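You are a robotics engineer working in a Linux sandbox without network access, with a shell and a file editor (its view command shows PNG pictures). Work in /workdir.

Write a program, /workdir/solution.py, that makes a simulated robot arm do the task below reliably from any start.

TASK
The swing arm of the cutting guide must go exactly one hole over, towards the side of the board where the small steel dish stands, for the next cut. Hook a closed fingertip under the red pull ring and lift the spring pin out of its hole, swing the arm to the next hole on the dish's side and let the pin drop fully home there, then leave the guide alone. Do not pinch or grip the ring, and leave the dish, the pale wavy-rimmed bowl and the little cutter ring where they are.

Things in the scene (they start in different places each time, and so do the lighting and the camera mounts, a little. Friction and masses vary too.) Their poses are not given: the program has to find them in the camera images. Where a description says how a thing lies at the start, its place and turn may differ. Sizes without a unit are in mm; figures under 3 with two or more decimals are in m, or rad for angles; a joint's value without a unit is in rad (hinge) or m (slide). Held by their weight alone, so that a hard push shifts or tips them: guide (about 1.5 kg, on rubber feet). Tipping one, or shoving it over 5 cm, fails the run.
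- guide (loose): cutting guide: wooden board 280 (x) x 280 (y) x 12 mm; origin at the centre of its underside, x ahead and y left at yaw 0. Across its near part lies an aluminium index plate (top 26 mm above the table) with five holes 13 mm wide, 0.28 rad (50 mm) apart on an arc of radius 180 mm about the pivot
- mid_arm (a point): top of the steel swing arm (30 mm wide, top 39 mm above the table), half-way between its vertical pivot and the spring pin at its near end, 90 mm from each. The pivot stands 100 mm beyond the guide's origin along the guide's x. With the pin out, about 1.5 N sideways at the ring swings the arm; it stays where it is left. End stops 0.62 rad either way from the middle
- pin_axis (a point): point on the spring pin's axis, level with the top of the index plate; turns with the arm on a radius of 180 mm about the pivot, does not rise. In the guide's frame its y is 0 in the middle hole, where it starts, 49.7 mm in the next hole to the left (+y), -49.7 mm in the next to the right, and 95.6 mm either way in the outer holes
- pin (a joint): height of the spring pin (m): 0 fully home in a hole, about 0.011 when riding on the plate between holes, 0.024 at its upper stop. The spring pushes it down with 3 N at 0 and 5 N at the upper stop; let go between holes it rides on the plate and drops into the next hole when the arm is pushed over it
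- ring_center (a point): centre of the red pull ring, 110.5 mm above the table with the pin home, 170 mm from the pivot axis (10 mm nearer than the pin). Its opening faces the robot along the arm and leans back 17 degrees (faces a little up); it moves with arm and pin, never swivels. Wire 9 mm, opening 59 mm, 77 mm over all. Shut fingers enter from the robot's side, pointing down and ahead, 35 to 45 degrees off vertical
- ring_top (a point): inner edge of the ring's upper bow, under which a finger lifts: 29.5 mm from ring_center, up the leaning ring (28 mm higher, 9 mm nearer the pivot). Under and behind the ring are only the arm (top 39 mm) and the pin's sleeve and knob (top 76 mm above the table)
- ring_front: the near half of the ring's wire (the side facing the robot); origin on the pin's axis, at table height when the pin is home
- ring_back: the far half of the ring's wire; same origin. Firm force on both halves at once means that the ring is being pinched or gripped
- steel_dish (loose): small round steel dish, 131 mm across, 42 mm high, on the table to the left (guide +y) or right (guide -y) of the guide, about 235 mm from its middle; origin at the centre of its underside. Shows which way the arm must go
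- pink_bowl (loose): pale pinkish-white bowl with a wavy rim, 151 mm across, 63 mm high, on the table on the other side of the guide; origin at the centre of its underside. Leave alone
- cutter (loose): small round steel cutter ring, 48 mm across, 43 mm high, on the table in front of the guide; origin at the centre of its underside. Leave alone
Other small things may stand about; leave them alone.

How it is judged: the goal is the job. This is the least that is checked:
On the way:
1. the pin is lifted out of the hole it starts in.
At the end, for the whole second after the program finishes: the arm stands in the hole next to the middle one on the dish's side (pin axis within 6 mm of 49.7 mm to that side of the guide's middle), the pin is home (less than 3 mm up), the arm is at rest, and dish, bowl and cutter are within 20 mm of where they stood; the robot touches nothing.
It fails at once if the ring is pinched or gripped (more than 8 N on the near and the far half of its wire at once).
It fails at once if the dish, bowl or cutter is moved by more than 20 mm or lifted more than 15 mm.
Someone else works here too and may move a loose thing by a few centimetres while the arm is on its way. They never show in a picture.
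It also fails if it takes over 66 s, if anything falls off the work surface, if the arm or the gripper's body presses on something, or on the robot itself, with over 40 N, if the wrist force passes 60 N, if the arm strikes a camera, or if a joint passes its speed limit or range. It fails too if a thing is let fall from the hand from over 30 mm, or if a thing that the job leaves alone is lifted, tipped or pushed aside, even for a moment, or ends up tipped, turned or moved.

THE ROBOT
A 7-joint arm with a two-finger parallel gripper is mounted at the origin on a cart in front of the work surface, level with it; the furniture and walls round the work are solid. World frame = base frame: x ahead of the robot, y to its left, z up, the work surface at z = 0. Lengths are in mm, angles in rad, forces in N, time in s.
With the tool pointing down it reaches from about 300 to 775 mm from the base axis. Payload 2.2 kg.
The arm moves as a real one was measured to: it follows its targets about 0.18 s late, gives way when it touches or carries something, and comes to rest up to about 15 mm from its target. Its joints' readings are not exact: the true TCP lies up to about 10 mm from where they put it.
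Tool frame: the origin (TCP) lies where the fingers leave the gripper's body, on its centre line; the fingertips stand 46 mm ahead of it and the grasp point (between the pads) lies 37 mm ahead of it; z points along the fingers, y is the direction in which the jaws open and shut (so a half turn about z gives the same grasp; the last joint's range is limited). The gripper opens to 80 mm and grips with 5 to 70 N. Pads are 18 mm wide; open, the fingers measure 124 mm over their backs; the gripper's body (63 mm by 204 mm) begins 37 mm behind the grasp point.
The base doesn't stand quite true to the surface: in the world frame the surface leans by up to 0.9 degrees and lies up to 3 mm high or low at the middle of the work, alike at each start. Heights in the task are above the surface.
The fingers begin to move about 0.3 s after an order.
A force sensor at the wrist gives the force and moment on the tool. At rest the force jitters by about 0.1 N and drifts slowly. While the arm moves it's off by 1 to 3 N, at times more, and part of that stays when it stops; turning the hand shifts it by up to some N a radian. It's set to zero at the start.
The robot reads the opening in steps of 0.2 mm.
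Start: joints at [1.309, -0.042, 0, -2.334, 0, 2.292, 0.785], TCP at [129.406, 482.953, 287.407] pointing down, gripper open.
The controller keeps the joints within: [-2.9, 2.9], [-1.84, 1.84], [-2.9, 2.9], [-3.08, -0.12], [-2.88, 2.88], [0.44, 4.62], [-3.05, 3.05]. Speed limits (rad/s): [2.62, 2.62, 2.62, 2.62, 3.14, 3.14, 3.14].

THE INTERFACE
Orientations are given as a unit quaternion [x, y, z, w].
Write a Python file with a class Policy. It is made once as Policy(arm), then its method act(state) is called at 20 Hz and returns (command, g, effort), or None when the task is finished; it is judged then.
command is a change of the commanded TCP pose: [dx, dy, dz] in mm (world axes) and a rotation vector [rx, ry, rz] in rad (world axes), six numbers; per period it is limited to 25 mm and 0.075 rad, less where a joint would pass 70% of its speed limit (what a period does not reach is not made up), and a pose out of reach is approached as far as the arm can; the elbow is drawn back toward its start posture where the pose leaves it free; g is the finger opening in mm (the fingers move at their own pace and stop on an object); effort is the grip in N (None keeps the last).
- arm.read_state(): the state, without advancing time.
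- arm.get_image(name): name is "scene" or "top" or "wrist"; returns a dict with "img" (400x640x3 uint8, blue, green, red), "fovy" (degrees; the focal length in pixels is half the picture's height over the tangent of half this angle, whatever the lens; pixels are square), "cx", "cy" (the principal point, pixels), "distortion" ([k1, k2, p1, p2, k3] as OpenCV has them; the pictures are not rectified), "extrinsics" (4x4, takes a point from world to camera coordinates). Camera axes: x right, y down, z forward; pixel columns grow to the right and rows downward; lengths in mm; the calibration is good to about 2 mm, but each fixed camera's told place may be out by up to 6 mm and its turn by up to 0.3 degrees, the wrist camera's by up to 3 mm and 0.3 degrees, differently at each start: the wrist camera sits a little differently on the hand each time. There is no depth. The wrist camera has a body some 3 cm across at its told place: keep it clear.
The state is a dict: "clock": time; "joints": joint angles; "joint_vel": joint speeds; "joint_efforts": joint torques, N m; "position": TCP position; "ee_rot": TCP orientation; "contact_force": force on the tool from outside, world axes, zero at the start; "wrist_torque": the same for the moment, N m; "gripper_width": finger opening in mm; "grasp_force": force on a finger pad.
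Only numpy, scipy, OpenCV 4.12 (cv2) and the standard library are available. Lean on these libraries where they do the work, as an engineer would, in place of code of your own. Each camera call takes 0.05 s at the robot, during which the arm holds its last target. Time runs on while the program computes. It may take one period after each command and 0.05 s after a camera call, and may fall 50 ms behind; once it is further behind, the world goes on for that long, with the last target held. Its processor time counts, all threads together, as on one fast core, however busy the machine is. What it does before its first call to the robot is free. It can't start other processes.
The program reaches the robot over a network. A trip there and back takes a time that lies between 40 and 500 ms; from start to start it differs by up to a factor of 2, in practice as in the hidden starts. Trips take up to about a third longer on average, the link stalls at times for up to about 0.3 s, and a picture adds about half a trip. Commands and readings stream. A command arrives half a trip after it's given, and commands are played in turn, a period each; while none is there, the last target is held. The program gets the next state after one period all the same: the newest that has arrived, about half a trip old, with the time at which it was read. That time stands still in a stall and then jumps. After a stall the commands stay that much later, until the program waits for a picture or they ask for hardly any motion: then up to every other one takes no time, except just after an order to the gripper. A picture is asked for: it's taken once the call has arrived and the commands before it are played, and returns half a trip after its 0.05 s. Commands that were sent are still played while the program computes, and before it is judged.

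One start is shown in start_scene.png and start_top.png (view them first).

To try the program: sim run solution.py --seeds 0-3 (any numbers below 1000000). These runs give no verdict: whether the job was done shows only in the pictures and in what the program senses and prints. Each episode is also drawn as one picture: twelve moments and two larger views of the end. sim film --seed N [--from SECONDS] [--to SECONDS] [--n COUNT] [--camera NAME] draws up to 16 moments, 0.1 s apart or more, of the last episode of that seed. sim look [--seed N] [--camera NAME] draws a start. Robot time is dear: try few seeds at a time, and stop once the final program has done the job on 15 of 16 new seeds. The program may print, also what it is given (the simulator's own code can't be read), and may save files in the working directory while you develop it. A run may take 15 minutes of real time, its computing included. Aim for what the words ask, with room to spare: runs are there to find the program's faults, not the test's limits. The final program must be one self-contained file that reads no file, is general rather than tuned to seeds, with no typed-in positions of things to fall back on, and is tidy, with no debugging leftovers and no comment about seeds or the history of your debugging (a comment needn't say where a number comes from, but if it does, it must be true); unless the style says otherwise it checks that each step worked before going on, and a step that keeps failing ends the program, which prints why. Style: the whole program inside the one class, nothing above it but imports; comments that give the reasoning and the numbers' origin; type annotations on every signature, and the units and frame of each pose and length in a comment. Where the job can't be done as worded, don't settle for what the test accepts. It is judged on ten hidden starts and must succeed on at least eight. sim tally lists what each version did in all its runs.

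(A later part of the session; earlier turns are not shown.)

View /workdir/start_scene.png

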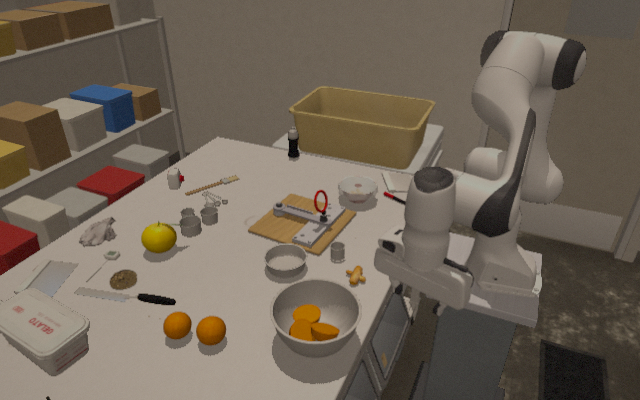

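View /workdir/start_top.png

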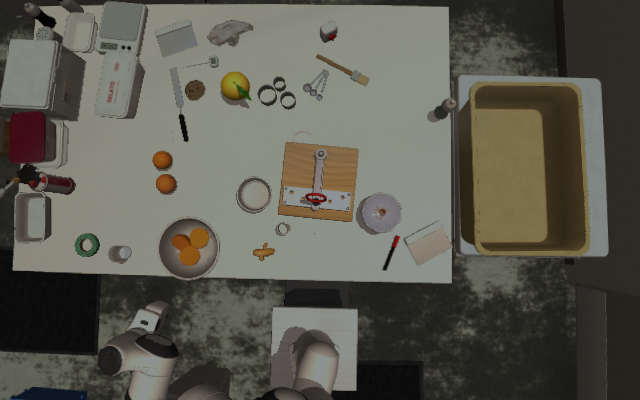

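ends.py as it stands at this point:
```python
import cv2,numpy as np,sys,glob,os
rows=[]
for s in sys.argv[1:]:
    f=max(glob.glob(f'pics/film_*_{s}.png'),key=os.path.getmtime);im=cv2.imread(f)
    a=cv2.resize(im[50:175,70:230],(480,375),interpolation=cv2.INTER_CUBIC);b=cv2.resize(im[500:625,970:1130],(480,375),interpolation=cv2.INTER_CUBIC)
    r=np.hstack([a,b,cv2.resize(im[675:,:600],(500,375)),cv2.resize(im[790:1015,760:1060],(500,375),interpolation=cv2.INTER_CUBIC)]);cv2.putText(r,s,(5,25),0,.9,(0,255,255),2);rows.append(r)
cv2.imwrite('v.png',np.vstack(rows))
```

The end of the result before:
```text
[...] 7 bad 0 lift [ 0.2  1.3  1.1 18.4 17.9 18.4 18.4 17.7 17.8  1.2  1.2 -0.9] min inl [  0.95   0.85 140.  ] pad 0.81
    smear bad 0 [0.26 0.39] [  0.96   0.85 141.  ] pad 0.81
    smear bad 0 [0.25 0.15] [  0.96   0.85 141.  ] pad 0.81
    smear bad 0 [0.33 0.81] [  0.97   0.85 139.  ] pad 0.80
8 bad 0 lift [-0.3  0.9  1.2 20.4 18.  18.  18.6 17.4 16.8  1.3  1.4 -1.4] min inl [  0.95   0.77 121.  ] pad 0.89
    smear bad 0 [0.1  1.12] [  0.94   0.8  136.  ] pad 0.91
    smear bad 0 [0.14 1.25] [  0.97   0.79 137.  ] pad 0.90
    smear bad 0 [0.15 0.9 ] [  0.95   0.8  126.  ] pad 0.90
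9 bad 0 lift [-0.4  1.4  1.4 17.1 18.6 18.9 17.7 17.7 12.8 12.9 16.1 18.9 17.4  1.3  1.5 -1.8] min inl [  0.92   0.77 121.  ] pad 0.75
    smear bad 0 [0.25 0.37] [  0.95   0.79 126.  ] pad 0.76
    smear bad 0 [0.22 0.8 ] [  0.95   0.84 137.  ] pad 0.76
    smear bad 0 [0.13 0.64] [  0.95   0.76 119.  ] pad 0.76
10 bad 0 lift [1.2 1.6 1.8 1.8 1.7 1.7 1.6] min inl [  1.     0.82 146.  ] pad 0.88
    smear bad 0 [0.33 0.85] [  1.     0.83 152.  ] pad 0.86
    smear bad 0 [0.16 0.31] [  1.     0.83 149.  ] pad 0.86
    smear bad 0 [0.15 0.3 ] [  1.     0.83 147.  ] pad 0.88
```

```bash
cd /workdir; cat solution.py | sed -n 1,400p
```

```bash
cd /workdir; sed -n '400,$p' solution.py; awk 'length>100' solution.py
```

```text
from collections import deque
from typing import Any, Callable, Generator, Optional

import cv2
import numpy as np
from scipy.optimize import least_squares
from scipy.spatial.transform import Rotation


class Policy:
    """Move the cutting guide's swing arm one hole towards the steel dish.

    The shut fingers hook under the ring, lift the pin, swing it one hole, let it down and
    back out. The top camera finds the guide roughly and tells the dish from the bowl. From
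    then on the wrist camera measures the guide, the swing and the lift after each move, and
    the next move is planned from that picture, so the joint readings' errors drop out.

    Lengths are in mm, angles in rad, forces in N, times in s. Poses are 4x4 matrices.
    Frames:
      world  the robot's base frame.
      hand   the tool frame moved to the grasp point between the pads, here called the tip:
             z along the fingers, x towards the wrist camera.
      guide  origin under the board's centre, x from the index plate to the pivot, z up.
      ring   origin at the ring's centre with the pin home, x along the swing arm to the
             pivot, z up. It turns with the arm and does not rise with the pin.
    "swing" is the arm's angle from the middle hole, positive with the pin at guide +y.
    "lift" is the pin's height above home.
    """

    # From the task's description; places are in the guide frame.
    PERIOD, TIME_LIMIT = 0.05, 66.0
    TCP_TO_TIP = 37.0
    BOARD_HALF, BOARD_TOP = 140.0, 12.0
    PIVOT_X, PIN_RADIUS, HOLE_STEP, SWING_STOP = 100.0, 180.0, 0.28, 0.62
    RING_TO_PIVOT, RING_HEIGHT, RING_LEAN = 170.0, 110.5, np.radians(17.0)
    RING_RADIUS, WIRE_RADIUS = 34.0, 4.5  # to the wire's centre line: (59 + 9) / 2
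    VESSEL_Y = 235.0
    PIN_ON_PLATE, PIN_STOP = 11.0, 24.0

    # The fingers' angle off vertical, the middle of the range asked for. Steeper, the ring
    # slides off more easily; flatter, the wrist sinks towards things in front of the guide.
    TILT = np.radians(40.0)
    # Places of the tip in the ring frame.
    # For the first and last look: the fingers clear the ring even if the guide was moved.
    SURVEY = np.array([-45.0, 0.0, 75.0])
    # In the ring, touching nothing. Rising from here, the bow lands just behind the pads,
    # about half-way between the fingers' ends and the gripper's body.
    INSIDE = np.array([6.5, 0.0, -1.5])
    # Back along the fingers from there, their ends some 20 mm short of the ring.
    OUTSIDE = INSIDE + 48.0 * np.array([-np.sin(TILT), 0.0, np.cos(TILT)])
    # Measured in trials: rising from INSIDE, the fingers meet the bow at this tip height, and
    # as they taper, the ring sinks SLOPE mm for each mm that they draw back.
    TOUCH_HEIGHT, SLOPE = 11.0, 2.0
    SHALLOWEST = -2.0  # tip x at which the bow lies some 5 mm from the fingers' ends
    CARRY_LIFT = (PIN_ON_PLATE + PIN_STOP) / 2.0  # as far from the plate as from the stop
    HOME_LIFT = 4.5  # in trials a pin at home read up to about 2, one on the plate about 13

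    # Forces that stop a move: the sensor's 3 N error in motion and a margin; when carrying,
    # the 5 N spring and the push on the sloping fingers on top of that.
    FREE_FORCE, CARRY_FORCE = 6.0, 12.0
    # Push towards the pivot when carrying. In trials the ring slid down the fingers at
    # about 1.7 N, and the guide, lightened by the lift, slid on the table at about 3.4 N.
    PUSH_ENOUGH, PUSH_TOO_MUCH = 2.5, 3.5
    GRIP = 20.0  # only holds the empty fingers shut

    # Path feedback. Joint friction and the spring leave the soft arm up to 20 mm off its
    # target, more than the pin's travel allows.
    GAIN = np.array([0.3, 0.3, 0.3, 0.1, 0.1, 0.1])  # share of the error, per period
    LAG_PERIODS = 7  # the arm's 0.18 s and a trip over the network

    def __init__(self, arm: Any) -> None:
        self.arm = arm
        self.state = arm.read_state()
        self.steps = self.run()
        self.mount = np.eye(4)  # wrist camera in the hand frame, as told
        self.mount_fix = np.eye(4)  # true wrist camera in the told camera's frame
        self.finger_mask = np.zeros((400, 640), np.uint8)  # wrist pixels the hand may hide
        self.rest_force = np.zeros(3)  # world frame, read with the hand free
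        # The latest measurement.
        self.guide = np.eye(4)  # guide in the world frame
        self.hand = np.eye(4)  # hand in the world frame
        self.swing = 0.0
        self.lift = 0.0

    def act(self, state: dict) -> Optional[tuple[np.ndarray, float, float]]:
        """One period: the next change of TCP pose (world; mm, rad), with the fingers shut."""
        self.state = state
        try:
            if state["clock"] > self.TIME_LIMIT - 2.0:
                raise RuntimeError("out of time")
            step = next(self.steps)
        except StopIteration:
            return None
        except RuntimeError as reason:
            print(f"Gave up: {reason}")
            return None
        # Steps turn about the tip, commands about the TCP.
        lever = self.TCP_TO_TIP * self.hand_now()[:3, 2]
        return np.r_[step[:3] - np.cross(step[3:], lever), step[3:]], 0.0, self.GRIP

    # ------------------------------------------------------------------ the job

    def run(self) -> Generator[np.ndarray, None, None]:
        """The whole job, as a stream of hand steps (world; mm, rad)."""
        goal = self.survey_table() * self.HOLE_STEP
        yield from self.travel()
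        self.calibrate_wrist_camera()
        self.look(search=True)
        first_place = self.guide[:2, 3].copy()  # world
        for _ in range(3):
            try:
                yield from self.line_up()
                yield from self.set_pin(goal)
            except RuntimeError as reason:
                print(f"Backing out: {reason}")
            yield from self.back_out()
            self.look(search=True)
            if self.is_home(goal):
                shift = np.linalg.norm(self.guide[:2, 3] - first_place)
                print(f"Done: {self.pin_report()}; the guide is {shift:.0f} mm from where it was")
                return
        raise RuntimeError("the pin is not in the next hole after three tries")

    def travel(self) -> Generator[np.ndarray, None, None]:
        """Turn about the base to the guide at the start height, then tilt the hand.

        At this tilt the hand is nearly in line with the forearm. Tilting while turned out
        of the arm's vertical plane spins joints 5 and 7 towards their limits, so the hand
        is tilted in that plane and turned to the ring only later.
        """
        start, end = self.hand_now()[:3, 3], self.facing_ring(self.SURVEY)[:3, 3]  # world
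        radii = np.hypot(*start[:2]), np.hypot(*end[:2])
        bearings = np.arctan2(start[1], start[0]), np.arctan2(end[1], end[0])

        def around_base(u: float) -> np.ndarray:
            radius, bearing = np.interp(u, (0, 1), radii), np.interp(u, (0, 1), bearings)
            place = radius * np.cos(bearing), radius * np.sin(bearing), start[2]
            return self.pose(self.pointing(bearing, 0.0), place)

        tilting = self.line(around_base(1.0), self.pose(self.pointing(bearings[1], self.TILT), end))
        # No feedback is needed this far from things; the times keep the joints at about
        # half their speed limits.
        for path, duration in ((around_base, 3.0), (tilting, 2.5)):
            poses = self.eased(path, duration)
            yield from map(self.difference, poses[1:], poses)
        for _ in range(2 * self.LAG_PERIODS):
            yield np.zeros(6)

    def line_up(self) -> Generator[np.ndarray, None, None]:
        """Stop in front of the ring until a fresh picture shows the fingers aimed at it."""
        self.rest_force = self.state["contact_force"].copy()
        for _ in range(5):
            yield from self.move(self.facing_ring(self.OUTSIDE), 50.0, self.FREE_FORCE)
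            self.look(search=True)
            if np.linalg.norm(self.tip() - self.OUTSIDE) < 3.0:
                self.rest_force = self.state["contact_force"].copy()
                return
        raise RuntimeError("could not line up with the ring")

    def enter_ring(self) -> Generator[np.ndarray, None, None]:
        """Slide the fingers into the ring and check their depth and centring."""
        for _ in range(4):
            yield from self.move(self.facing_ring(self.INSIDE), 30.0, self.FREE_FORCE)
            self.look()
            if not self.is_in_ring():
                break
            # The height matters least, because the lift is measured.
            if np.all(np.abs(self.tip() - self.INSIDE) < (2.0, 2.0, 4.0)):
                return
        raise RuntimeError("the fingers are not centred in the ring")

    def set_pin(self, goal: float) -> Generator[np.ndarray, None, None]:
        """Carry the pin over the hole at swing `goal` and let it down.

        If it does not get home, seat the fingers afresh and aim a little to one side.
        """
        for aside in (0.0, 1.0, -1.0):  # mm along the pin's arc
            yield from self.enter_ring()
            yield from self.raise_pin()
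            yield from self.swing_towards(goal + aside / self.PIN_RADIUS)
            yield from self.carry(0.0, self.INSIDE[2] - self.tip()[2], 15.0)
            if self.is_home(goal):
                return
            print(f"Not home: {self.pin_report()}")
        raise RuntimeError("the pin does not get into the next hole")

    def raise_pin(self) -> Generator[np.ndarray, None, None]:
        """Rise until the pin is seen well clear of both the plate and its upper stop."""
        rise = self.TOUCH_HEIGHT + self.CARRY_LIFT - self.tip()[2]
        for _ in range(4):
            yield from self.carry(0.0, rise, 15.0)
            if -2.0 < self.lift - self.CARRY_LIFT < 4.5:  # a slip can only lower it
                return
            rise = min(self.CARRY_LIFT - self.lift, 10.0)
        raise RuntimeError("the pin does not come to carrying height")

    def swing_towards(self, goal: float) -> Generator[np.ndarray, None, None]:
        """Turn the hand about the guide's pivot in stages until the pin is at swing `goal`.

        Ends early if the arm does not follow or the ring is about to slide off. It goes
        slowly, because joints that reverse stick for a while and pull the hand off its arc.
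        The first stage is short: should the pin fall back into its hole, the hand drags
        the guide by no more than that.
        """
        for stage, speed in ((12.0, 4.0),) + ((22.0, 7.0),) * 5:  # mm, mm/s
            before = self.swing
            way = (goal - before) * self.PIN_RADIUS
            if abs(way) < 1.5:  # in trials the pin had that much play either way in a hole
                return
            # Aim a little short: going on is quick, reversing the joints is slow.
            way = np.clip(way - 0.7 * np.sign(way), -stage, stage)
            yield from self.carry(way / self.PIN_RADIUS, self.CARRY_LIFT - self.lift, speed)
            stuck = abs(way) > 8.0 and (self.swing - before) * self.PIN_RADIUS / way < 0.35
            if stuck or self.tip()[0] < self.SHALLOWEST:
                return

    def carry(self, turn: float, rise: float, speed: float) -> Generator[np.ndarray, None, None]:
        """In the ring, add `turn` to the swing and rise `rise` mm at `speed` mm/s; then look."""
        held = np.linalg.inv(self.ring_frame(self.swing)) @ self.hand  # hand in the ring frame

        def arc(u: float) -> np.ndarray:
            return (self.ring_frame(self.swing + u * turn)
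                    @ self.pose(Rotation.identity(), (0.0, 0.0, u * rise)) @ held)

        duration = 0.3 + np.hypot(turn * self.PIN_RADIUS, rise) / speed
        yield from self.follow(arc, duration, self.CARRY_FORCE, in_ring=True)
        self.look()
        if not self.is_in_ring():
            raise RuntimeError("the ring has slipped off the fingers")

    def back_out(self) -> Generator[np.ndarray, None, None]:
        """Set the ring down if it still hangs on the fingers, draw them out and rise clear."""
        self.look(search=True)
        if self.is_in_ring() and self.tip()[2] > self.INSIDE[2] + 5.0:
            yield from self.move(self.facing_ring(np.r_[self.tip()[:2], self.INSIDE[2]]), 20.0)
        away = self.hand_now()
        away[:3, 3] -= 50.0 * away[:3, 2]
        yield from self.move(away, 45.0)
        yield from self.move(self.facing_ring(self.SURVEY), 60.0)

    def is_in_ring(self) -> bool:
        """Whether the top of the bow was last seen above the fingers and behind their ends."""
        top = self.RING_RADIUS * np.array([np.sin(self.RING_LEAN), 0.0, np.cos(self.RING_LEAN)])
        x, y, z = self.apply(np.linalg.inv(self.hand) @ self.ring_frame(self.swing),
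                             top + (0.0, 0.0, self.lift))  # hand frame
        return x > 9.0 and abs(y) < 15.0 and z < 9.0  # the pads reach 9 mm from the tip

    def is_home(self, goal: float) -> bool:
        """Whether the pin was last seen down in the hole at swing `goal`."""
        return self.lift < self.HOME_LIFT and abs(self.swing - goal) * self.PIN_RADIUS < 4.0

    def pin_report(self) -> str:
        """Where the pin was last seen, in words."""
        y = self.PIN_RADIUS * np.sin(self.swing)  # guide frame
        return f"pin at y = {y:.1f} mm, {self.lift:.1f} mm up"

    # ------------------------------------------------------------------ geometry

    @staticmethod
    def pose(rotation: Rotation, place: Any) -> np.ndarray:
        """The 4x4 pose with this rotation and place (mm)."""
        matrix = np.eye(4)
        matrix[:3, :3], matrix[:3, 3] = rotation.as_matrix(), place
        return matrix

    @staticmethod
    def apply(pose: np.ndarray, points: np.ndarray) -> np.ndarray:
        """Points (..., 3; mm) taken from the pose's own frame into its parent frame."""
        return points @ pose[:3, :3].T + pose[:3, 3]

    @staticmethod
    def difference(end: np.ndarray, start: np.ndarray) -> np.ndarray:
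        """The step between two world poses: shift (mm) and rotation vector, in world axes."""
        turn = Rotation.from_matrix(end[:3, :3] @ start[:3, :3].T)
        return np.r_[end[:3, 3] - start[:3, 3], turn.as_rotvec()]

    @staticmethod
    def pointing(heading: float, tilt: float) -> Rotation:
        """Hand rotation with the fingers `tilt` off vertical towards `heading`, jaws level."""
        return Rotation.from_euler("ZYX", (heading, -tilt, np.pi))

    def ring_in_guide(self, swing: float) -> np.ndarray:
        """The ring frame in the guide frame."""
        return self.pose(Rotation.from_euler("z", -swing),
                         (self.PIVOT_X - self.RING_TO_PIVOT * np.cos(swing),
                          self.RING_TO_PIVOT * np.sin(swing), self.RING_HEIGHT))

    def ring_frame(self, swing: float) -> np.ndarray:
        """The ring frame in the world frame."""
        return self.guide @ self.ring_in_guide(swing)

    def facing_ring(self, tip: np.ndarray) -> np.ndarray:
        """World pose of the hand when it faces the ring from `tip` (ring frame; mm)."""
        return self.ring_frame(self.swing) @ self.pose(self.pointing(0.0, self.TILT), tip)

    def tip(self) -> np.ndarray:
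        """The tip in the ring frame (mm), as last seen."""
        return self.apply(np.linalg.inv(self.ring_frame(self.swing)), self.hand[:3, 3])

    def hand_now(self) -> np.ndarray:
        """The hand in the world frame, by the newest joint readings."""
        rotation = Rotation.from_quat(self.state["ee_rot"])
        return self.pose(rotation, self.state["position"] + rotation.apply((0, 0, self.TCP_TO_TIP)))

    # ------------------------------------------------------------------ motion

    def line(self, start: np.ndarray, end: np.ndarray) -> Callable[[float], np.ndarray]:
        """The straight path between two world poses, for u from 0 to 1."""
        first, step = Rotation.from_matrix(start[:3, :3]), self.difference(end, start)

        def path(u: float) -> np.ndarray:
            turn = Rotation.from_rotvec(u * step[3:])
            return self.pose(turn * first, start[:3, 3] + u * step[:3])

        return path

    def eased(self, path: Callable[[float], np.ndarray], duration: float) -> list[np.ndarray]:
        """A path's poses, one per period, starting and stopping gently."""
        times = np.linspace(0.0, 1.0, int(np.ceil(duration / self.PERIOD)) + 1)
        return [path(t * t * (3.0 - 2.0 * t)) for t in times]

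    def move(self, end: np.ndarray, speed: float,
             force_limit: float = np.inf) -> Generator[np.ndarray, None, None]:
        """Take the hand straight to a world pose at about `speed` mm/s."""
        start = self.hand_now()
        distance, angle = np.linalg.norm(self.difference(end, start).reshape(2, 3), axis=1)
        # Turning is kept to 0.25 rad/s: the nearly straight wrist multiplies joint speeds.
        duration = 0.3 + max(distance / speed, angle / 0.25)
        yield from self.follow(self.line(start, end), duration, force_limit)

    def follow(self, path: Callable[[float], np.ndarray], duration: float, force_limit: float,
               in_ring: bool = False) -> Generator[np.ndarray, None, None]:
        """Keep the hand on a world path, then give it up to 1.5 s to close in on the end.

        Steps too recent to show in the readings are counted as made, so that the delay
        does not make the feedback overshoot. The caller's next picture judges the result.
        """
        poses = self.eased(path, duration)
        arrival = len(poses) + self.LAG_PERIODS
        poses += [poses[-1]] * 30
        recent = deque([np.zeros(6)] * self.LAG_PERIODS)
        clock = -np.inf
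        for count, (before, after) in enumerate(zip(poses, poses[1:])):
            force = self.state["contact_force"] - self.rest_force
            if np.linalg.norm(force) > force_limit:
                raise RuntimeError(f"unexpected force of {np.linalg.norm(force):.1f} N")
            if self.state["clock"] > clock:  # in a stall the readings take in no more steps
                clock = self.state["clock"]
                while len(recent) > self.LAG_PERIODS:
                    recent.popleft()
            error, pending = self.difference(before, self.hand_now()), sum(recent)
            up = self.guide[:3, 2]
            if in_ring and -force @ up > 2.5:  # the fingers bear the spring's 3 to 5 N
                inward = np.cross(up, before[:3, 1])  # along the swing arm to the pivot
                behind = error[:3] @ inward
                error[:3] += self.SLOPE * max(behind, 0.0) * up - behind * inward
                correction = self.GAIN * (error - pending)
                advance = self.lean(behind - pending[:3] @ inward, -force @ inward)
                correction[:3] += (advance - correction[:3] @ inward) * inward
            else:
                correction = self.GAIN * (error - pending)
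            # Across the fingers is the direction that puts the pin over its hole.
            across = abs(error[:3] @ before[:3, 1])
            if count >= arrival and np.linalg.norm(error[:3]) < 1.5 and across < 0.6:
                return
            recent.append(self.difference(after, before) + correction)
            yield recent[-1]

    def lean(self, behind: float, push: float) -> float:
        """This period's advance (mm) towards the pivot while the ring hangs on the fingers.

        The ring cannot give way in that direction and will not slide back up the fingers.
        So aim 1 mm beyond the path, which the hand is `behind` mm short of, to keep it from
        sliding down, but only as far as the measured `push` (N) allows.
        """
        allowed = max(self.PUSH_ENOUGH - push, 0.0) - max(push - self.PUSH_TOO_MUCH, 0.0)
        return min(self.GAIN[0] * (behind + 1.0), 0.15 * allowed)

    # ------------------------------------------------------------------ pictures

    def photograph(self, name: str) -> dict:
        """A camera's picture, with its camera matrix "K" and world pose "pose" added."""
        view = dict(self.arm.get_image(name))
        focal = view["img"].shape[0] / 2.0 / np.tan(np.radians(view["fovy"]) / 2.0)
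        view["K"] = np.array([[focal, 0, view["cx"]], [0, focal, view["cy"]], [0, 0, 1.0]])
        view["img"] = cv2.undistort(view["img"], view["K"], np.asarray(view["distortion"]))
        view["pose"] = np.linalg.inv(view["extrinsics"])
        return view

    def project(self, view: dict, frame: np.ndarray, points: np.ndarray) -> np.ndarray:
        """Pixels (..., 2) of points (..., 3; mm) given in `frame`, itself a world pose."""
        seen = self.apply(np.linalg.inv(view["pose"]) @ frame, points) @ view["K"].T
        return seen[..., :2] / np.maximum(seen[..., 2:], 1.0)

    def plan_view(self, view: dict, image: np.ndarray, frame: np.ndarray,
                  xs: np.ndarray, ys: np.ndarray, height: float) -> np.ndarray:
        """`image` resampled on a level grid in `frame`: rows along xs, columns along ys (mm)."""
        grid = np.stack(np.broadcast_arrays(xs[:, None], ys[None, :], height), axis=-1)
        pixels = self.project(view, frame, grid).astype(np.float32)
        return cv2.remap(image, pixels, None, cv2.INTER_LINEAR)
```

```text
        return cv2.remap(image, pixels, None, cv2.INTER_LINEAR)

    @staticmethod
    def contrast(image: np.ndarray, plus: int, minus: int) -> np.ndarray:
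        """Normalised difference of two colour channels, which shadows hardly change.

        Green against blue shows the wood, red against blue the bowl's brown centre.
        """
        a, b = image[..., plus].astype(np.float32), image[..., minus].astype(np.float32)
        return (a - b) / (a + b + 10.0)

    def survey_table(self) -> int:
        """Find the guide from above; return the dish's side (+1 guide left, -1 right)."""
        trouble = None
        for _ in range(3):
            view = self.photograph("top")
            try:
                # Search the arm's reach ahead, 300 to 775 mm, plus the 70 mm by which the
                # board's centre lies beyond the ring.
                self.guide = self.find_board(view, np.array([608.0, 0.0]), (240.0, 360.0))
                return self.dish_side(view)
            except RuntimeError as reason:
                trouble = reason
        raise trouble

    def find_board(self, view: dict, centre: np.ndarray, reach: tuple[float, float]) -> np.ndarray:
        """Rough world pose of the guide within `reach` (x, y; mm) of `centre` (world).

        Matches the bare wood's shape: the square less the index plate and the arm.
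        """
        step, half = 4.0, 200.0  # mm; half the template holds the board's half diagonal
        xs, ys = (c + np.arange(-r - half, r + half + 1, step) for c, r in zip(centre, reach))
        wood = self.plan_view(view, self.contrast(view["img"], 1, 0), np.eye(4), xs, ys,
                              self.BOARD_TOP)
        ahead, left = np.mgrid[-half:half + 1:step, -half:half + 1:step]
        best = (-1.0, 0.0, (0, 0))
        for yaw in np.radians(np.arange(-42, 43, 3)):
            x = ahead * np.cos(yaw) + left * np.sin(yaw)
            y = np.abs(left * np.cos(yaw) - ahead * np.sin(yaw))
            plate = (np.abs(x + 70.0) < 37.0) & (y < 130.0)  # as measured in the top pictures
            swing_arm = (np.abs(x) < 120.0) & (y < 15.0)
            shape = (np.maximum(np.abs(x), y) < self.BOARD_HALF) & ~plate & ~swing_arm
            scores = cv2.matchTemplate(wood, shape.astype(np.float32), cv2.TM_CCOEFF_NORMED)
            _, score, _, at = cv2.minMaxLoc(scores)
            best = max(best, (score, yaw, at))
        score, yaw, (column, row) = best
        if score < 0.55:  # in trials a board in full view scored about 0.9
            raise RuntimeError("the guide's board is not to be seen")
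        return self.pose(Rotation.from_euler("z", yaw), (xs[row] + half, ys[column] + half, 0.0))

    def dish_side(self, view: dict) -> int:
        """+1 if the dish is on the guide's left and the bowl on its right, -1 if reversed."""
        evidence = 0.0
        for side in (1, -1):
            # Rim radii and heights from the task, the radii less 1 to 1.5 mm for the rim.
            dish = self.vessel_score(view, side, 64.0, 42.0, -1.0)
            bowl = self.vessel_score(view, side, 74.5, 63.0, 1.0)
            evidence += side * (dish - bowl)
        if abs(evidence) < 0.2:  # in trials it was always beyond 0.5
            raise RuntimeError("cannot tell the dish from the bowl")
        return 1 if evidence > 0 else -1

    def vessel_score(self, view: dict, side: int, radius: float, height: float,
                     spot_weight: float) -> float:
        """How well a rim of this radius and height (mm) fits on one side of the guide.

        The share of the circle that runs along an edge, plus `spot_weight` times the
        strength of a brown spot at its centre, which only the bowl has.
        """
        step = 2.0
        size = int(radius / step) + 3
        xs = np.arange(-150.0 - size * step, 100.0 + size * step, step)
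        ys = side * self.VESSEL_Y + np.arange(-50.0 - size * step, 50.0 + size * step, step)
        patch = self.plan_view(view, view["img"], self.guide, xs, ys, height)
        shade = np.log(patch.mean(axis=2) + 10.0)
        # Squaring the complex gradient keeps an edge's direction and drops its sign.
        edges = (cv2.Sobel(shade, -1, 0, 1) + 1j * cv2.Sobel(shade, -1, 1, 0)) ** 2
        edges /= np.abs(edges) + 0.15 ** 2
        x, y = np.mgrid[-size:size + 1, -size:size + 1] * step
        circle = (np.abs(np.hypot(x, y) - radius) < 3.0) * np.exp(2j * np.arctan2(y, x))
        circle /= np.abs(circle).sum()
        rim = cv2.matchTemplate(*(np.dstack((z.real, z.imag)).astype(np.float32)
                                  for z in (edges, circle)), cv2.TM_CCORR)
        brown = self.contrast(patch, 2, 0)
        spot = cv2.GaussianBlur(brown, (0, 0), 3.0) - cv2.GaussianBlur(brown, (0, 0), 10.0)
        return float((rim + spot_weight * 2.0 * spot[size:-size, size:-size].clip(0.0)).max())

    def calibrate_wrist_camera(self) -> None:
        """Shift the wrist camera sideways until the dark finger pads lie where they should."""
        # Hand frame: the outline of the shut pads' upper and rear faces, from wrist pictures.
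        half_outline = np.array([[9.0, 9.5, 6.0], [9.0, 9.5, -9.0], [-9.0, 8.5, -9.0]])
        outline = np.vstack((half_outline, half_outline[::-1] * (1, -1, 1)))
        border, search = 8, 20  # pixels; a 3 mm, 0.3 degree mount error is up to 11
        for _ in range(3):
            view, hand = self.photograph("wrist"), self.hand_now()
            pixels = np.rint(self.project(view, hand, outline)).astype(np.int32)
            low, high = pixels.min(axis=0) - border, pixels.max(axis=0) + border
            pads = cv2.fillPoly(np.ones((high - low)[::-1], np.float32), [pixels - low], 0.0)
            window = view["img"][low[1] - search:high[1] + search,
                                 low[0] - search:high[0] + search]
            shade = np.log(window.max(axis=2).astype(np.float32) + 10.0)
            _, score, _, at = cv2.minMaxLoc(cv2.matchTemplate(shade, pads, cv2.TM_CCOEFF_NORMED))
            if score > 0.5:
                break
        else:
            raise RuntimeError("the shut finger pads are not to be seen")
        self.mount = np.linalg.inv(hand) @ view["pose"]
        depth = self.apply(np.linalg.inv(self.mount), outline)[:, 2].mean()
        self.mount_fix[:2, 3] = (search - np.array(at)) * depth / view["K"][0, 0]
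        # Pixels, from wrist pictures: the fingers widen from the pads to the gripper's body,
        # which fills the lowest rows.
        (left, top), (right, _) = low + at - search, high + at - search
        fingers = [(left - 15, top), (right + 15, top), (right + 110, top + 85), (640, top + 85),
                   (640, 400), (0, 400), (0, top + 85), (left - 110, top + 85)]
        cv2.fillPoly(self.finger_mask, [np.array(fingers, np.int32)], 1)

    def look(self, search: bool = False) -> None:
        """Measure guide, hand, swing and lift with the wrist camera.

        With `search`, or after a bad fit, the board is sought afresh: it may have been moved.
        """
        trouble = None
        for attempt in range(3):
            view = self.photograph("wrist")
            hand = view["pose"] @ np.linalg.inv(self.mount)
            view["pose"] = view["pose"] @ self.mount_fix
            try:
                guess = self.guide
                if search or attempt:
                    guess = self.find_board(view, guess[:2, 3], (80.0, 80.0))
                self.guide, self.swing, self.lift = self.fit_guide(view, guess)
                self.hand = hand
                return
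            except RuntimeError as reason:
                trouble = reason
        raise trouble

    def board_edges(self, view: dict, wood: np.ndarray, guide: np.ndarray,
                    reach: float) -> tuple[np.ndarray, np.ndarray]:
        """Where the wood ends, within `reach` mm of the outline of a board at `guide` (world).

        Returns the rays (n, 3; camera frame) and their edges' outward normals (guide frame).
        """
        normals = np.repeat([[1.0, 0, 0], [-1.0, 0, 0], [0, 1.0, 0], [0, -1.0, 0]], 40, axis=0)
        along = np.tile(np.linspace(-125.0, 125.0, 40), 4)[:, None] * np.cross(normals, (0, 0, 1))
        step = 0.25
        offsets = self.BOARD_HALF + np.arange(-reach, reach + step, step)
        points = (along + (0, 0, self.BOARD_TOP))[:, None] + offsets[:, None] * normals[:, None]
        pixels = self.project(view, guide, points).astype(np.float32)
        hidden = cv2.remap(self.finger_mask, pixels, None, cv2.INTER_NEAREST, borderValue=1)
        profiles = cv2.GaussianBlur(cv2.remap(wood, pixels, None, cv2.INTER_LINEAR), (15, 1), 3.0)
        fall = profiles[:, :-12] - profiles[:, 12:]  # over 3 mm
        at = fall.argmax(axis=1) + 6
        good = ~hidden.any(axis=1) & (fall.max(axis=1) > 0.05)
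        return self.rays(view, pixels[np.arange(len(at)), at][good]), normals[good]

    def red_edges(self, view: dict) -> np.ndarray:
        """Rays (n, 3; camera frame) through the outlines of whatever is red."""
        blue, green, red = cv2.split(cv2.GaussianBlur(view["img"], (3, 3), 0).astype(np.float32))
        # The wood is redder than green as well, but unlike the ring it is greener than blue.
        excess = red - green - 1.3 * np.maximum(green - blue, 0.0)
        redness = excess / (red + green + 10.0)
        # A smear on the lens pales the ring in places, so cut at half the peak nearby.
        peak = cv2.dilate(redness, np.ones((11, 11), np.uint8))
        mask = redness > np.maximum(peak / 2.0, 0.07)
        contours, _ = cv2.findContours(mask.astype(np.uint8), cv2.RETR_LIST, cv2.CHAIN_APPROX_NONE)
        outlines = [contour[::3, 0] for contour in contours if len(contour) > 60]
        if not outlines:
            raise RuntimeError("the red ring is not to be seen")
        pixels = np.vstack(outlines)
        # It also spreads a soft red glow round the ring, so keep only sharp steps.
        steps = cv2.morphologyEx(excess, cv2.MORPH_GRADIENT, np.ones((5, 5), np.uint8))
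        return self.rays(view, pixels[steps[pixels[:, 1], pixels[:, 0]] > 14.0])

    @staticmethod
    def rays(view: dict, pixels: np.ndarray) -> np.ndarray:
        """Unit directions (n, 3; camera frame) through pixels (n, 2)."""
        directions = np.c_[pixels, np.ones(len(pixels))] @ np.linalg.inv(view["K"]).T
        return directions / np.linalg.norm(directions, axis=1, keepdims=True)

    def board_errors(self, camera: np.ndarray, rays: np.ndarray, normals: np.ndarray) -> np.ndarray:
        """How far (mm) edge rays land outside the board, for a camera pose in the guide frame."""
        directions, eye = rays @ camera[:3, :3].T, camera[:3, 3]
        landed = eye + directions * (self.BOARD_TOP - eye[2]) / directions[:, 2:]
        return (landed * normals).sum(axis=1) - self.BOARD_HALF

    def ring_errors(self, camera: np.ndarray, rays: np.ndarray, swing: float,
                    lift: float) -> np.ndarray:
        """How far (mm) rays pass outside the ring's wire, for a camera pose in the guide frame."""
        angles = np.linspace(0.0, 2.0 * np.pi, 240, endpoint=False)
        wire = self.RING_RADIUS * np.c_[np.cos(angles) * np.sin(self.RING_LEAN), np.sin(angles),
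                                        np.cos(angles) * np.cos(self.RING_LEAN)] + (0, 0, lift)
        wire = self.apply(np.linalg.inv(camera) @ self.ring_in_guide(swing), wire)
        squared = (wire ** 2).sum(axis=1) - (rays @ wire.T) ** 2
        return np.sqrt(squared.min(axis=1).clip(0.0)) - self.WIRE_RADIUS

    def fit_guide(self, view: dict, guess: np.ndarray) -> tuple[np.ndarray, float, float]:
        """Fit board and ring outlines in a wrist picture: guide (world pose), swing, lift."""
        wood = self.contrast(view["img"], 1, 0)
        ring_rays = self.red_edges(view)

        # Unknowns: the guide's shift (mm) and turn (rad) from the guess, then swing and lift.
        def guide_at(x: np.ndarray) -> np.ndarray:
            return guess @ self.pose(Rotation.from_rotvec(x[3:6]), x[:3])

        def camera_at(x: np.ndarray) -> np.ndarray:
            return np.linalg.inv(guide_at(x)) @ view["pose"]

        def errors(x: np.ndarray, edges: tuple, rays: np.ndarray) -> np.ndarray:
            camera = camera_at(x)
            # The last two terms keep the board about level when few edges show.
            return np.r_[self.board_errors(camera, *edges), self.ring_errors(camera, rays, *x[6:]),
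                         guide_at(x)[:2, 2] / 0.03]

        def refine(x: np.ndarray, edges: tuple, rays: np.ndarray, scale: float) -> np.ndarray:
            if len(edges[0]) < 50:
                raise RuntimeError("too little of the board's edge shows")
            return least_squares(errors, x, args=(edges, rays), loss="cauchy", f_scale=scale,
                                 x_scale=(1, 1, 1, 0.005, 0.005, 0.005, 0.005, 1),
                                 ftol=1e-4, max_nfev=20).x

        x = np.zeros(8)
        x = refine(x, self.board_edges(view, wood, guess, 16.0), ring_rays[:0], 2.0)
        # Scan the arm's travel for the ring, then drop whatever else is red.
        camera = camera_at(x)
        trials = [(swing, lift) for lift in (0.0, self.CARRY_LIFT)
                  for swing in np.linspace(-self.SWING_STOP, self.SWING_STOP, 63)]
        misses = np.abs([self.ring_errors(camera, ring_rays[::4], *trial) for trial in trials])
        x[6:] = trials[misses.clip(max=8.0).sum(axis=1).argmin()]
        ring_rays = ring_rays[self.ring_errors(camera, ring_rays, *x[6:]) < 10.0]
        edges = self.board_edges(view, wood, guide_at(x), 5.0)
        for scale in (1.5, 0.4):
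            x = refine(x, edges, ring_rays, scale)
        close = np.abs(errors(x, edges, ring_rays)[:-2]) < 1.0
        on_board, on_ring = np.split(close, [len(edges[0])])
        # Not all can fit: the fingers hide part of the ring and add false outline.
        if on_board.mean() < 0.6 or on_ring.sum() < max(40, len(on_ring) / 2):
            raise RuntimeError("the guide's outline does not fit the picture")
        return guide_at(x), float(x[6]), float(x[7])
```

```bash
cd /workdir; python3 - <<'E'
s=open('solution.py').read()
a='''rise clear."""
        self.look(search=True)'''
assert a in s
s=s.replace(a,'''rise clear."""
        self.look()''')
s=s.replace("# From the task's description; places are in the guide frame.","# From the task's description (s, mm, rad); places are in the guide frame.")
s=s.replace("# Places of the tip in the ring frame.","# Places of the tip in the ring frame (mm).")
open('solution.py','w').write(s)
E
md5sum solution.py; sim run solution.py --seeds 106,200-203 | grep -v drawn; python3 ends.py 106 200 201 202 203
```

View /workdir/v.png

```text
a40bd9028988d35e514efb14663e7951  solution.py
seed 106: ran (38.71 s)
  peaks (forces smoothed over 0.04 s; joint_speed as a share of its limit): {'wrist_N': 6.56, 'joint_speed': 0.32}
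  printed:
    Done: pin at y = -49.6 mm, -0.9 mm up; the guide is 3 mm from where it was
seed 200: ran (40.37 s)
  peaks (forces smoothed over 0.04 s; joint_speed as a share of its limit): {'wrist_N': 6.61, 'joint_speed': 0.3}
  printed:
    Done: pin at y = -48.6 mm, -1.1 mm up; the guide is 2 mm from where it was
seed 201: ran (35.62 s)
  peaks (forces smoothed over 0.04 s; joint_speed as a share of its limit): {'wrist_N': 6.24, 'joint_speed': 0.35}
  printed:
    Done: pin at y = 51.8 mm, -0.6 mm up; the guide is 2 mm from where it was
seed 202: ran (37.8 s)
  peaks (forces smoothed over 0.04 s; joint_speed as a share of its limit): {'wrist_N': 6.77, 'joint_speed': 0.57}
  printed:
    Done: pin at y = -48.8 mm, -2.1 mm up; the guide is 4 mm from where it was
seed 203: ran (44.73 s)
  peaks (forces smoothed over 0.04 s; joint_speed as a share of its limit): {'wrist_N': 6.51, 'joint_speed': 0.49}
  printed:
    Done: pin at y = -48.1 mm, -0.8 mm up; the guide is 6 mm from where it was
5 run
```

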